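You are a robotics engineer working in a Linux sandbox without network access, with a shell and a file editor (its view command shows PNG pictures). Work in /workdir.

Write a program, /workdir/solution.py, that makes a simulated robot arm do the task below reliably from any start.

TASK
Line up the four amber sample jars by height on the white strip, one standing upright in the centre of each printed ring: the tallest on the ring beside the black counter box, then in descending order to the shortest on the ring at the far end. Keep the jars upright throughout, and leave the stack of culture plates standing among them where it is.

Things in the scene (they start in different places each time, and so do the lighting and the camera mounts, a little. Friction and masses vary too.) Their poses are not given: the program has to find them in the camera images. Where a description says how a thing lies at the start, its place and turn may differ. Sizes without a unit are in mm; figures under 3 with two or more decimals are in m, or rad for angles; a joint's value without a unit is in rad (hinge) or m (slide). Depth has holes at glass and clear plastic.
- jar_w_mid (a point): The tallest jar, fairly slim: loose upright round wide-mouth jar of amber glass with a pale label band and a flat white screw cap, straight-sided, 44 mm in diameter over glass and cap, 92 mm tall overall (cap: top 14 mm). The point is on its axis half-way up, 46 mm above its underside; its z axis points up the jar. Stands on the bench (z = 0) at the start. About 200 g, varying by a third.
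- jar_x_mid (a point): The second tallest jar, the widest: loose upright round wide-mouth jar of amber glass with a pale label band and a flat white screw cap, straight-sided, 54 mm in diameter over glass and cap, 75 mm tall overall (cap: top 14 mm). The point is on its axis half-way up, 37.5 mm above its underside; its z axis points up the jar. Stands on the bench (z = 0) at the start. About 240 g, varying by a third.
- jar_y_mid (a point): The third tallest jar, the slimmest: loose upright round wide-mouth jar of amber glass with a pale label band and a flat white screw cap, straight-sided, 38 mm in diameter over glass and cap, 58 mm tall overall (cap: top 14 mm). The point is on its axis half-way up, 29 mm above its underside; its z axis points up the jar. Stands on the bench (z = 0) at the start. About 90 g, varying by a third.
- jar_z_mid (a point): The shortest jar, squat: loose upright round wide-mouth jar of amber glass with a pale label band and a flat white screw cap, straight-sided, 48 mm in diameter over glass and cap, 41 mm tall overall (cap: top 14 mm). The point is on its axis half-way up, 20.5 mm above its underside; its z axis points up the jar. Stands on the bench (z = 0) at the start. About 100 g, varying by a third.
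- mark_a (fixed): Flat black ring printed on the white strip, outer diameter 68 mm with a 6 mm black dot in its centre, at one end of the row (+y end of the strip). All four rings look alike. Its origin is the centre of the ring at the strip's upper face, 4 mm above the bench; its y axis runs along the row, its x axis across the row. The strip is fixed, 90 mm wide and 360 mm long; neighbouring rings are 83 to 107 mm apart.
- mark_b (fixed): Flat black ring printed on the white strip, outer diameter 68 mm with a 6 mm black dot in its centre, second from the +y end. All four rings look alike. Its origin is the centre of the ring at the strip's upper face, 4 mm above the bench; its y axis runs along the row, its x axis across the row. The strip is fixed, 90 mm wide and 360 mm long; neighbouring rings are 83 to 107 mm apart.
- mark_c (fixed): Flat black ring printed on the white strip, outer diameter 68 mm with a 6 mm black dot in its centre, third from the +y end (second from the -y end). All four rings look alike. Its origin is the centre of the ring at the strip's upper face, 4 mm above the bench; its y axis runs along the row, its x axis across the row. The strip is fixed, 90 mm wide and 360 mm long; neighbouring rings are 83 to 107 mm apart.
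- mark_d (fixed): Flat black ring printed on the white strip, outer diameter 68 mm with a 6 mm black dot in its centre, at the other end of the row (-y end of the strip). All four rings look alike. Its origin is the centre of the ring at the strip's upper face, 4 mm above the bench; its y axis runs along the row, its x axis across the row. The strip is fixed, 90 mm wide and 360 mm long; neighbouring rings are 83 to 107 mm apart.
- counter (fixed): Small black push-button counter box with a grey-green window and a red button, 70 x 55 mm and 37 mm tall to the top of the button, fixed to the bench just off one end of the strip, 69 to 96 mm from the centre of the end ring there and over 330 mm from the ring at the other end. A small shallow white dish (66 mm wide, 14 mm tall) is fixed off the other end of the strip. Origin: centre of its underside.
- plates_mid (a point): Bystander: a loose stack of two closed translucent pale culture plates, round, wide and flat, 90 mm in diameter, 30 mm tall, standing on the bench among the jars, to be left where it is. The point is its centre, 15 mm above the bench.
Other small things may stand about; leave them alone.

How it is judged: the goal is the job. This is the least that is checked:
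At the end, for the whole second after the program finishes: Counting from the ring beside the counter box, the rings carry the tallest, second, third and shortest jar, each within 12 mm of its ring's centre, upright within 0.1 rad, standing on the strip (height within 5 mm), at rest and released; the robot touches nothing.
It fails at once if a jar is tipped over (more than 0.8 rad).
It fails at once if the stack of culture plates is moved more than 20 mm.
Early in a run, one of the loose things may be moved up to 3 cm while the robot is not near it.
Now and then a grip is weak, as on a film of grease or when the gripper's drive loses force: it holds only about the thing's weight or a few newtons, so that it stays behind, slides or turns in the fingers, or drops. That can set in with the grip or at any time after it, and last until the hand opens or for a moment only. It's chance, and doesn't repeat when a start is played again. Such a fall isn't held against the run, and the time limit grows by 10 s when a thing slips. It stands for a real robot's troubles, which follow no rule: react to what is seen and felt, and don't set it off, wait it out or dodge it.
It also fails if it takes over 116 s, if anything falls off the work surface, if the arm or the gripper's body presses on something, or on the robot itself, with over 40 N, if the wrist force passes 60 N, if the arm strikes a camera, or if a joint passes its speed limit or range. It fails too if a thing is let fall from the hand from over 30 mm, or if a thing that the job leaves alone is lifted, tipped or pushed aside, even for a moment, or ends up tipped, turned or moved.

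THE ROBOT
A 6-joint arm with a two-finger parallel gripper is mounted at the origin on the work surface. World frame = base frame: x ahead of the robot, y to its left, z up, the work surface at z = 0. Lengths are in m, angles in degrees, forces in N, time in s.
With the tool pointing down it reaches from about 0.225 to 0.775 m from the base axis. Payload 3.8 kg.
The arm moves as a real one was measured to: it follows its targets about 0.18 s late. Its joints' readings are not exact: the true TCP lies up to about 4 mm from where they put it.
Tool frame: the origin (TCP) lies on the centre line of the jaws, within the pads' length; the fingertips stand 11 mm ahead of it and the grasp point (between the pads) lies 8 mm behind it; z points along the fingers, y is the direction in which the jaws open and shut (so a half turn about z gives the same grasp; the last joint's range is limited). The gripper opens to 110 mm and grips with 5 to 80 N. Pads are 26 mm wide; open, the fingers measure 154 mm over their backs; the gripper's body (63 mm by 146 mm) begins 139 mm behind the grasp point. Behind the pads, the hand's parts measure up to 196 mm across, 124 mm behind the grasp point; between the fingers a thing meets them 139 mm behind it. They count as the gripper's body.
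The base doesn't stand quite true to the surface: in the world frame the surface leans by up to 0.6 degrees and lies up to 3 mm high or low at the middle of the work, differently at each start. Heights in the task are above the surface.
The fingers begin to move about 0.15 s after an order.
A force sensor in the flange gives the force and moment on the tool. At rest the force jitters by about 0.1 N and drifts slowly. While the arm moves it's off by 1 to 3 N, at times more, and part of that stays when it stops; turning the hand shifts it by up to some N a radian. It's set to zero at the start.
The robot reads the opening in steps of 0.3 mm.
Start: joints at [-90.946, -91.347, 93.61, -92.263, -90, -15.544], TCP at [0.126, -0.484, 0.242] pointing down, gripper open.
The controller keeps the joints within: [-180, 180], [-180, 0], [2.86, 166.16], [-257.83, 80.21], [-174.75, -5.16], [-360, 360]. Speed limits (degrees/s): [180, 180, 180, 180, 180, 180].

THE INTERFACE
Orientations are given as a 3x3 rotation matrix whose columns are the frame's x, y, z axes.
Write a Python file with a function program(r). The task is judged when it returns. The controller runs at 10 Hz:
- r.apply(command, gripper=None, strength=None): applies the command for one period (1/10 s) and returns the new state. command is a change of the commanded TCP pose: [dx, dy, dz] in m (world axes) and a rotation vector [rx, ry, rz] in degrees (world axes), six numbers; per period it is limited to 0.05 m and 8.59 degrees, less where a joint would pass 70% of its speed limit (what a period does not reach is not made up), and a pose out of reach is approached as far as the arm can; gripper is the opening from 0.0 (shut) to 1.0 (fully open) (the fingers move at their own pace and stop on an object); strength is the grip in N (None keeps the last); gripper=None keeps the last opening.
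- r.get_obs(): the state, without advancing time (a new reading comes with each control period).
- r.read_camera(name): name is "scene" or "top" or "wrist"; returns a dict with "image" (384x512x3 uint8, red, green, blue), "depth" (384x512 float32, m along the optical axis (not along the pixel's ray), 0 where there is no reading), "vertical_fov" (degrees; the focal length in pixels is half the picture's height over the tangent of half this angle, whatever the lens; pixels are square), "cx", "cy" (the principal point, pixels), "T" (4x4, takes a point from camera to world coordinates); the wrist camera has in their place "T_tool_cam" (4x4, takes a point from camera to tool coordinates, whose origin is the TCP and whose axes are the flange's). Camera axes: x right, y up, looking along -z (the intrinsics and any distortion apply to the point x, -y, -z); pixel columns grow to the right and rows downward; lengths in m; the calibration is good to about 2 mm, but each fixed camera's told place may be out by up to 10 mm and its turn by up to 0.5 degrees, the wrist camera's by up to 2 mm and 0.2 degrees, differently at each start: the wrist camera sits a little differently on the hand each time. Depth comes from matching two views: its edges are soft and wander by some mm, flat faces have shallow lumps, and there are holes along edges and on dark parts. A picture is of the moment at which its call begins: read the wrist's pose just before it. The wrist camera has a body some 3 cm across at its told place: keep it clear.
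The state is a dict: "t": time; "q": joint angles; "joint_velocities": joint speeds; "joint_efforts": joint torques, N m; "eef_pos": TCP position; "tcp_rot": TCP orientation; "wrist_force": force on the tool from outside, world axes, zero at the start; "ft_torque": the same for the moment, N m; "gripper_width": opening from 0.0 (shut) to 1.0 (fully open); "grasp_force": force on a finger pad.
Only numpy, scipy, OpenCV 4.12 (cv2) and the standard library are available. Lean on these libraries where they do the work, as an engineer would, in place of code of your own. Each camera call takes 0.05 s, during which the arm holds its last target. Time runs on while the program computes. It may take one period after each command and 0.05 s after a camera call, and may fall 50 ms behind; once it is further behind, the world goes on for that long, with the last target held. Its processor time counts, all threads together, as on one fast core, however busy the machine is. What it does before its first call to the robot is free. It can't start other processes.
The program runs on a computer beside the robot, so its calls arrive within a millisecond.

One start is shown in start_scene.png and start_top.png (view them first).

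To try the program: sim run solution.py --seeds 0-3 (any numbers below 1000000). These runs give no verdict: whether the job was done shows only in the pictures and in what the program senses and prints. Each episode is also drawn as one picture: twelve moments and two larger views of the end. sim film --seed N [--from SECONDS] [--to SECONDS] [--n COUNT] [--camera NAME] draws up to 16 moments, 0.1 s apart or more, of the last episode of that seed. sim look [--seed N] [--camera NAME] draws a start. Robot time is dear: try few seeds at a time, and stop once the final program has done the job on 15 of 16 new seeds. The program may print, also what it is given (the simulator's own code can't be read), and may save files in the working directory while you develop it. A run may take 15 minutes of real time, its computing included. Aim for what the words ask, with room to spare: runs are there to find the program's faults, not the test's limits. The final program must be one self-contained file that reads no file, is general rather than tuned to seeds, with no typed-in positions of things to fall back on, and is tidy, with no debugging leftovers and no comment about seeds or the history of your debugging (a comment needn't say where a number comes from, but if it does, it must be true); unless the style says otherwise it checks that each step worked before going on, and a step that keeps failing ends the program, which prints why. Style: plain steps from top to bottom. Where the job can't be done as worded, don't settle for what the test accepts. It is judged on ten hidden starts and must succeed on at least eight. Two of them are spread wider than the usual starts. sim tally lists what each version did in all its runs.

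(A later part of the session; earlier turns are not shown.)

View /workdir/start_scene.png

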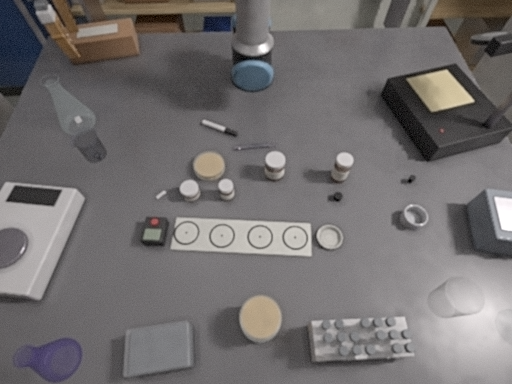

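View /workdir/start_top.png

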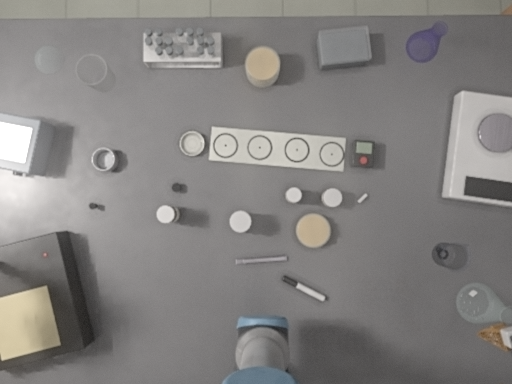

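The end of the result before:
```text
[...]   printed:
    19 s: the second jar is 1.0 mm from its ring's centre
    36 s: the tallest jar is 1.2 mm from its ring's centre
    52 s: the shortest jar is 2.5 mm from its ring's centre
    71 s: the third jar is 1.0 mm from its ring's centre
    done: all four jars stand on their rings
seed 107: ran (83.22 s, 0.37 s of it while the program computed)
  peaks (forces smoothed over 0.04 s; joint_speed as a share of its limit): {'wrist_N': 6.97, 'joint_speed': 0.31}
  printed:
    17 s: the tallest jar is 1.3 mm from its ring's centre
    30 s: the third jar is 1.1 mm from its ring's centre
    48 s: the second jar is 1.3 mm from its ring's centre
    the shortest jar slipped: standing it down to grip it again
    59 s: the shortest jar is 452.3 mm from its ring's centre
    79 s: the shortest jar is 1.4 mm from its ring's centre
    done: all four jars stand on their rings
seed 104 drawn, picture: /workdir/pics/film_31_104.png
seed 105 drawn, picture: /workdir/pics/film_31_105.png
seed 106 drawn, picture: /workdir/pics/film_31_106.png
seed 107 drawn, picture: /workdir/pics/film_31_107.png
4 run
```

```bash
cd /workdir; cat > mont.py <<'E'
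import sys,glob,cv2,numpy as np
rows=[]
for s in sys.argv[1:]:
    im=cv2.imread(sorted(glob.glob(f'pics/film_*_{s}.png'))[-1])
    a,b=im[:225,:300],im[450:675,900:]
    d=np.clip(cv2.absdiff(a,b).astype(int)*4,0,255).astype('uint8')
    t=[cv2.resize(x[45:195,35:265],(460,300),interpolation=cv2.INTER_CUBIC) for x in(a,b,d)]+[cv2.resize(im[675:,:600],(400,300))]
    cv2.putText(t[0],s,(5,25),0,.8,(0,255,255),2);rows.append(np.hstack(t))
cv2.imwrite(f'mont_{sys.argv[1]}.png',np.vstack(rows))
E
python3 mont.py 100 101 102 103; python3 mont.py 104 105 106 107
```

View /workdir/mont_100.png

View /workdir/mont_104.png

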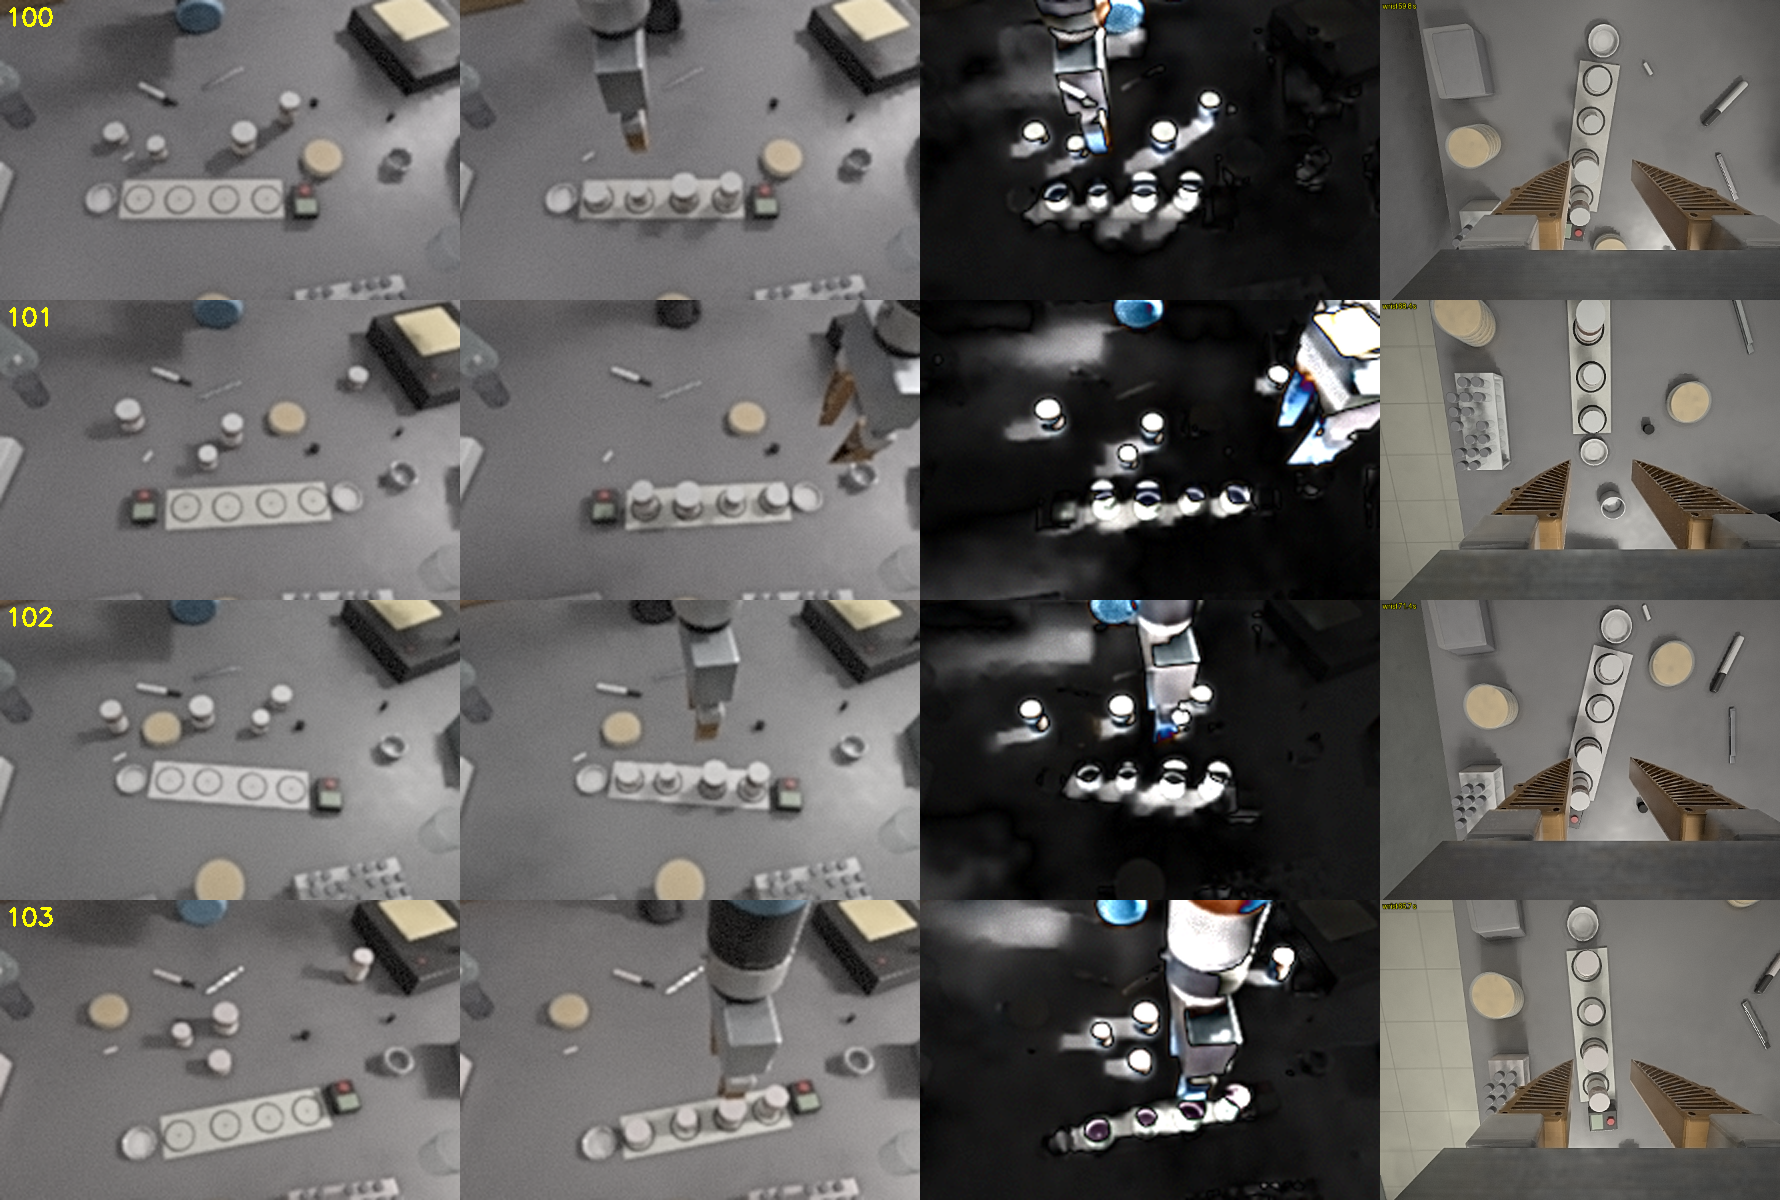

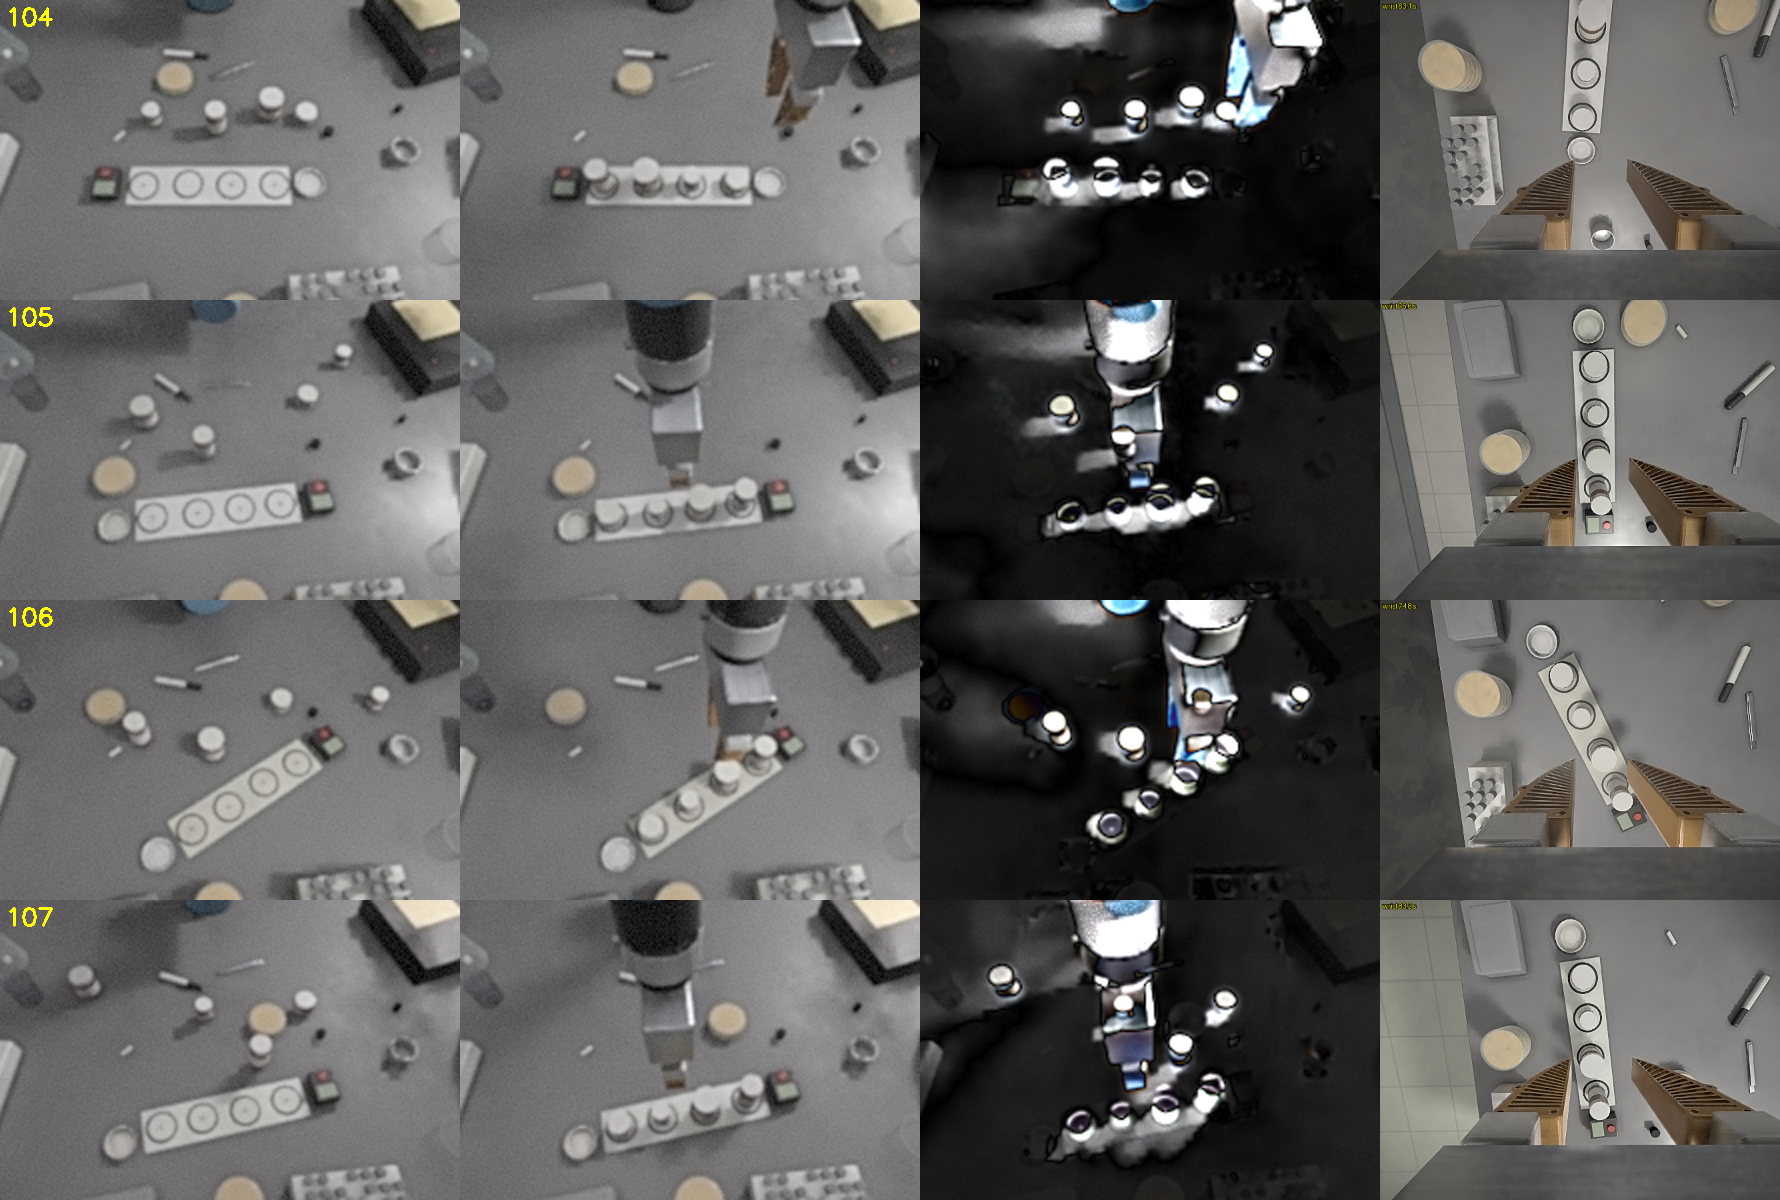

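```bash
cd /workdir; sim run solution.py --seeds 108-111;sim run solution.py --seeds 112-115; python3 mont.py 108 109 110 111; python3 mont.py 112 113 114 115
```

View /workdir/mont_108.png

View /workdir/mont_112.png

```text
seed 108: ran (64.78 s, 0.33 s of it while the program computed)
  peaks (forces smoothed over 0.04 s; joint_speed as a share of its limit): {'wrist_N': 7.82, 'joint_speed': 0.29}
  printed:
    17 s: the shortest jar is 1.3 mm from its ring's centre
    30 s: the tallest jar is 1.3 mm from its ring's centre
    45 s: the third jar is 1.6 mm from its ring's centre
    61 s: the second jar is 1.0 mm from its ring's centre
    done: all four jars stand on their rings
seed 109: ran (83.23 s, 0.38 s of it while the program computed)
  peaks (forces smoothed over 0.04 s; joint_speed as a share of its limit): {'wrist_N': 9.91, 'joint_speed': 0.36}
  printed:
    17 s: the second jar is 1.3 mm from its ring's centre
    33 s: the third jar is 2.0 mm from its ring's centre
    the tallest jar slipped: standing it down to grip it again
    43 s: the tallest jar is 296.7 mm from its ring's centre
    57 s: the tallest jar is 0.8 mm from its ring's centre
    79 s: the shortest jar is 2.1 mm from its ring's centre
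    done: all four jars stand on their rings
seed 110: ran (71.74 s, 0.34 s of it while the program computed)
  peaks (forces smoothed over 0.04 s; joint_speed as a share of its limit): {'wrist_N': 8.93, 'joint_speed': 0.3}
  printed:
    19 s: the tallest jar is 1.0 mm from its ring's centre
    33 s: the shortest jar is 1.8 mm from its ring's centre
    50 s: the second jar is 0.9 mm from its ring's centre
    68 s: the third jar is 0.8 mm from its ring's centre
    done: all four jars stand on their rings
seed 111: ran (71.73 s, 0.28 s of it while the program computed)
  peaks (forces smoothed over 0.04 s; joint_speed as a share of its limit): {'wrist_N': 12.15, 'joint_speed': 0.29}
  printed:
    17 s: the shortest jar is 1.0 mm from its ring's centre
    31 s: the third jar is 1.2 mm from its ring's centre
    45 s: the second jar is 1.0 mm from its ring's centre
    the tallest jar slipped: standing it down to grip it again
    53 s: the tallest jar is 275.5 mm from its ring's centre
    68 s: the tallest jar is 0.4 mm from its ring's centre
    done: all four jars stand on their rings
seed 108 drawn, picture: /workdir/pics/film_35_108.png
seed 109 drawn, picture: /workdir/pics/film_35_109.png
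seed 110 drawn, picture: /workdir/pics/film_35_110.png
seed 111 drawn, picture: /workdir/pics/film_35_111.png
4 run
seed 112: ran (74.21 s, 0.36 s of it while the program computed)
  peaks (forces smoothed over 0.04 s; joint_speed as a share of its limit): {'wrist_N': 10.42, 'joint_speed': 0.31}
  printed:
    20 s: the third jar is 2.0 mm from its ring's centre
    32 s: the second jar is 1.3 mm from its ring's centre
    51 s: the tallest jar is 1.6 mm from its ring's centre
    69 s: the shortest jar is 2.4 mm from its ring's centre
    done: all four jars stand on their rings
seed 113: ran (72.9 s, 0.3 s of it while the program computed)
  peaks (forces smoothed over 0.04 s; joint_speed as a share of its limit): {'wrist_N': 10.66, 'joint_speed': 0.3}
  printed:
    19 s: the shortest jar is 1.2 mm from its ring's centre
    34 s: the second jar is 2.4 mm from its ring's centre
    52 s: the tallest jar is 1.1 mm from its ring's centre
    68 s: the third jar is 1.9 mm from its ring's centre
    done: all four jars stand on their rings
seed 114: ran (65.67 s, 0.32 s of it while the program computed)
  peaks (forces smoothed over 0.04 s; joint_speed as a share of its limit): {'wrist_N': 11.8, 'joint_speed': 0.3}
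  printed:
    18 s: the shortest jar is 0.7 mm from its ring's centre
    32 s: the third jar is 0.5 mm from its ring's centre
    46 s: the tallest jar is 0.8 mm from its ring's centre
    62 s: the second jar is 1.4 mm from its ring's centre
    done: all four jars stand on their rings
seed 115: ran (75.4 s, 0.35 s of it while the program computed)
  peaks (forces smoothed over 0.04 s; joint_speed as a share of its limit): {'wrist_N': 11.14, 'joint_speed': 0.36}
  printed:
    18 s: the third jar is 0.6 mm from its ring's centre
    the tallest jar slipped: standing it down to grip it again
    26 s: the tallest jar is 206.5 mm from its ring's centre
    39 s: the tallest jar is 2.6 mm from its ring's centre
    55 s: the shortest jar is 1.9 mm from its ring's centre
    72 s: the second jar is 2.5 mm from its ring's centre
    done: all four jars stand on their rings
seed 112 drawn, picture: /workdir/pics/film_39_112.png
seed 113 drawn, picture: /workdir/pics/film_39_113.png
seed 114 drawn, picture: /workdir/pics/film_39_114.png
seed 115 drawn, picture: /workdir/pics/film_39_115.png
4 run
```

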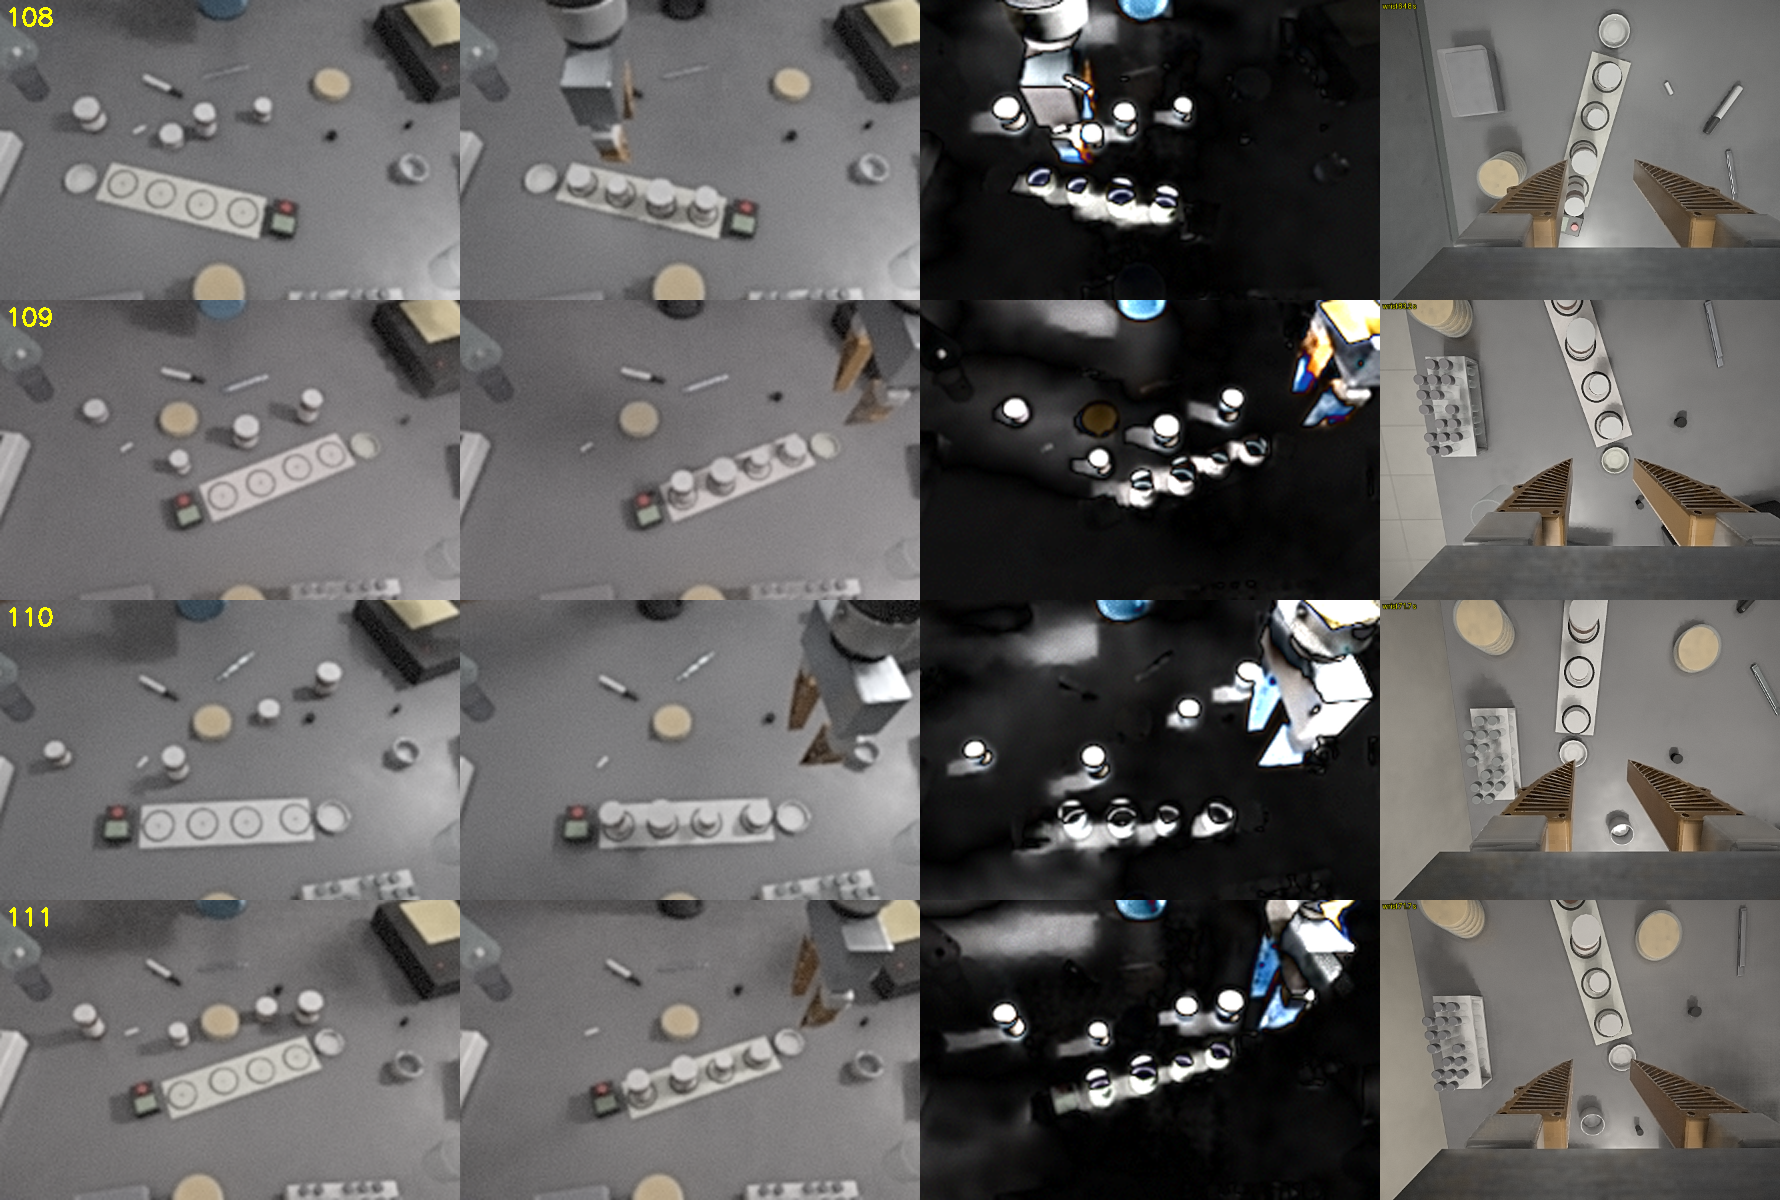

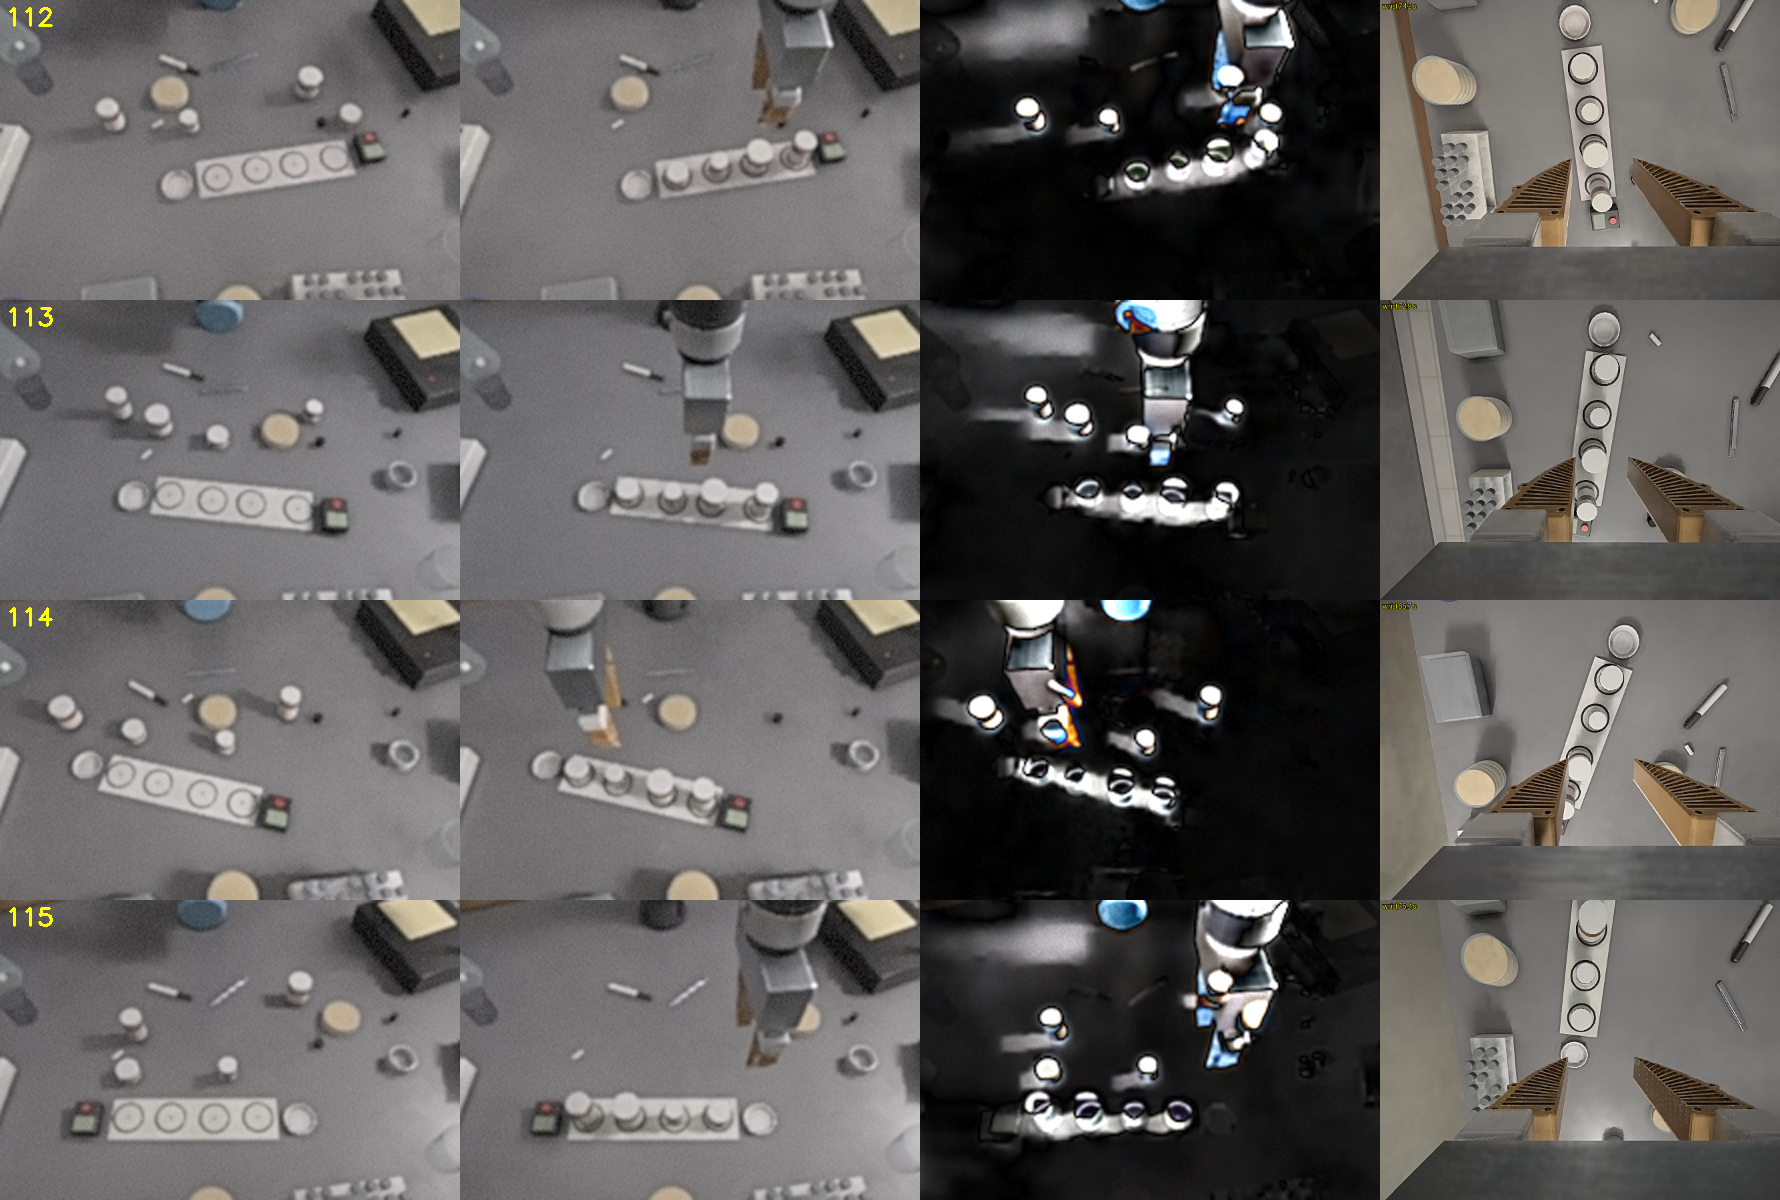

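```bash
cd /workdir; sim tally; rm -rf data tops __pycache__ a.py v.py t*.py ev.py off.py probe*.py dbg*.py drop_tail.py mont* m.png m2.png m_*.png; ls; grep -nE "seed|open\(|pickle|debug" solution.py; wc -l solution.py
```

```text
version 1, probe.py: 1 runs, on seeds 1; peak wrist force 1 N, highest fall 0 mm, largest shift of a thing to be left alone 0 mm
version 2, probe2.py: 12 runs, on seeds 2-13; peak wrist force 0 N, highest fall 0 mm, largest shift of a thing to be left alone 0 mm
version 3, dbg.py: 1 runs, on seeds 5; peak wrist force 8 N, highest fall 0 mm, largest shift of a thing to be left alone 0 mm
version 4, dbg.py: 1 runs, on seeds 3; peak wrist force 8 N, highest fall 0 mm, largest shift of a thing to be left alone 0 mm
version 5, dbg.py: 4 runs, on seeds 20-23; peak wrist force 11 N, highest fall 0 mm, largest shift of a thing to be left alone 0 mm
version 6, dbg.py: 2 runs, on seeds 22-23; peak wrist force 10 N, highest fall 9 mm, largest shift of a thing to be left alone 0 mm
version 7, dbg.py: 2 runs, on seeds 24-25; peak wrist force 10 N, highest fall 0 mm, largest shift of a thing to be left alone 0 mm
version 8, solution.py as it stands: 16 runs, on seeds 100-115; peak wrist force 12 N, highest fall 0 mm, largest shift of a thing to be left alone 0 mm
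pics
solution.py
start_scene.png
start_top.png
673 solution.py
```

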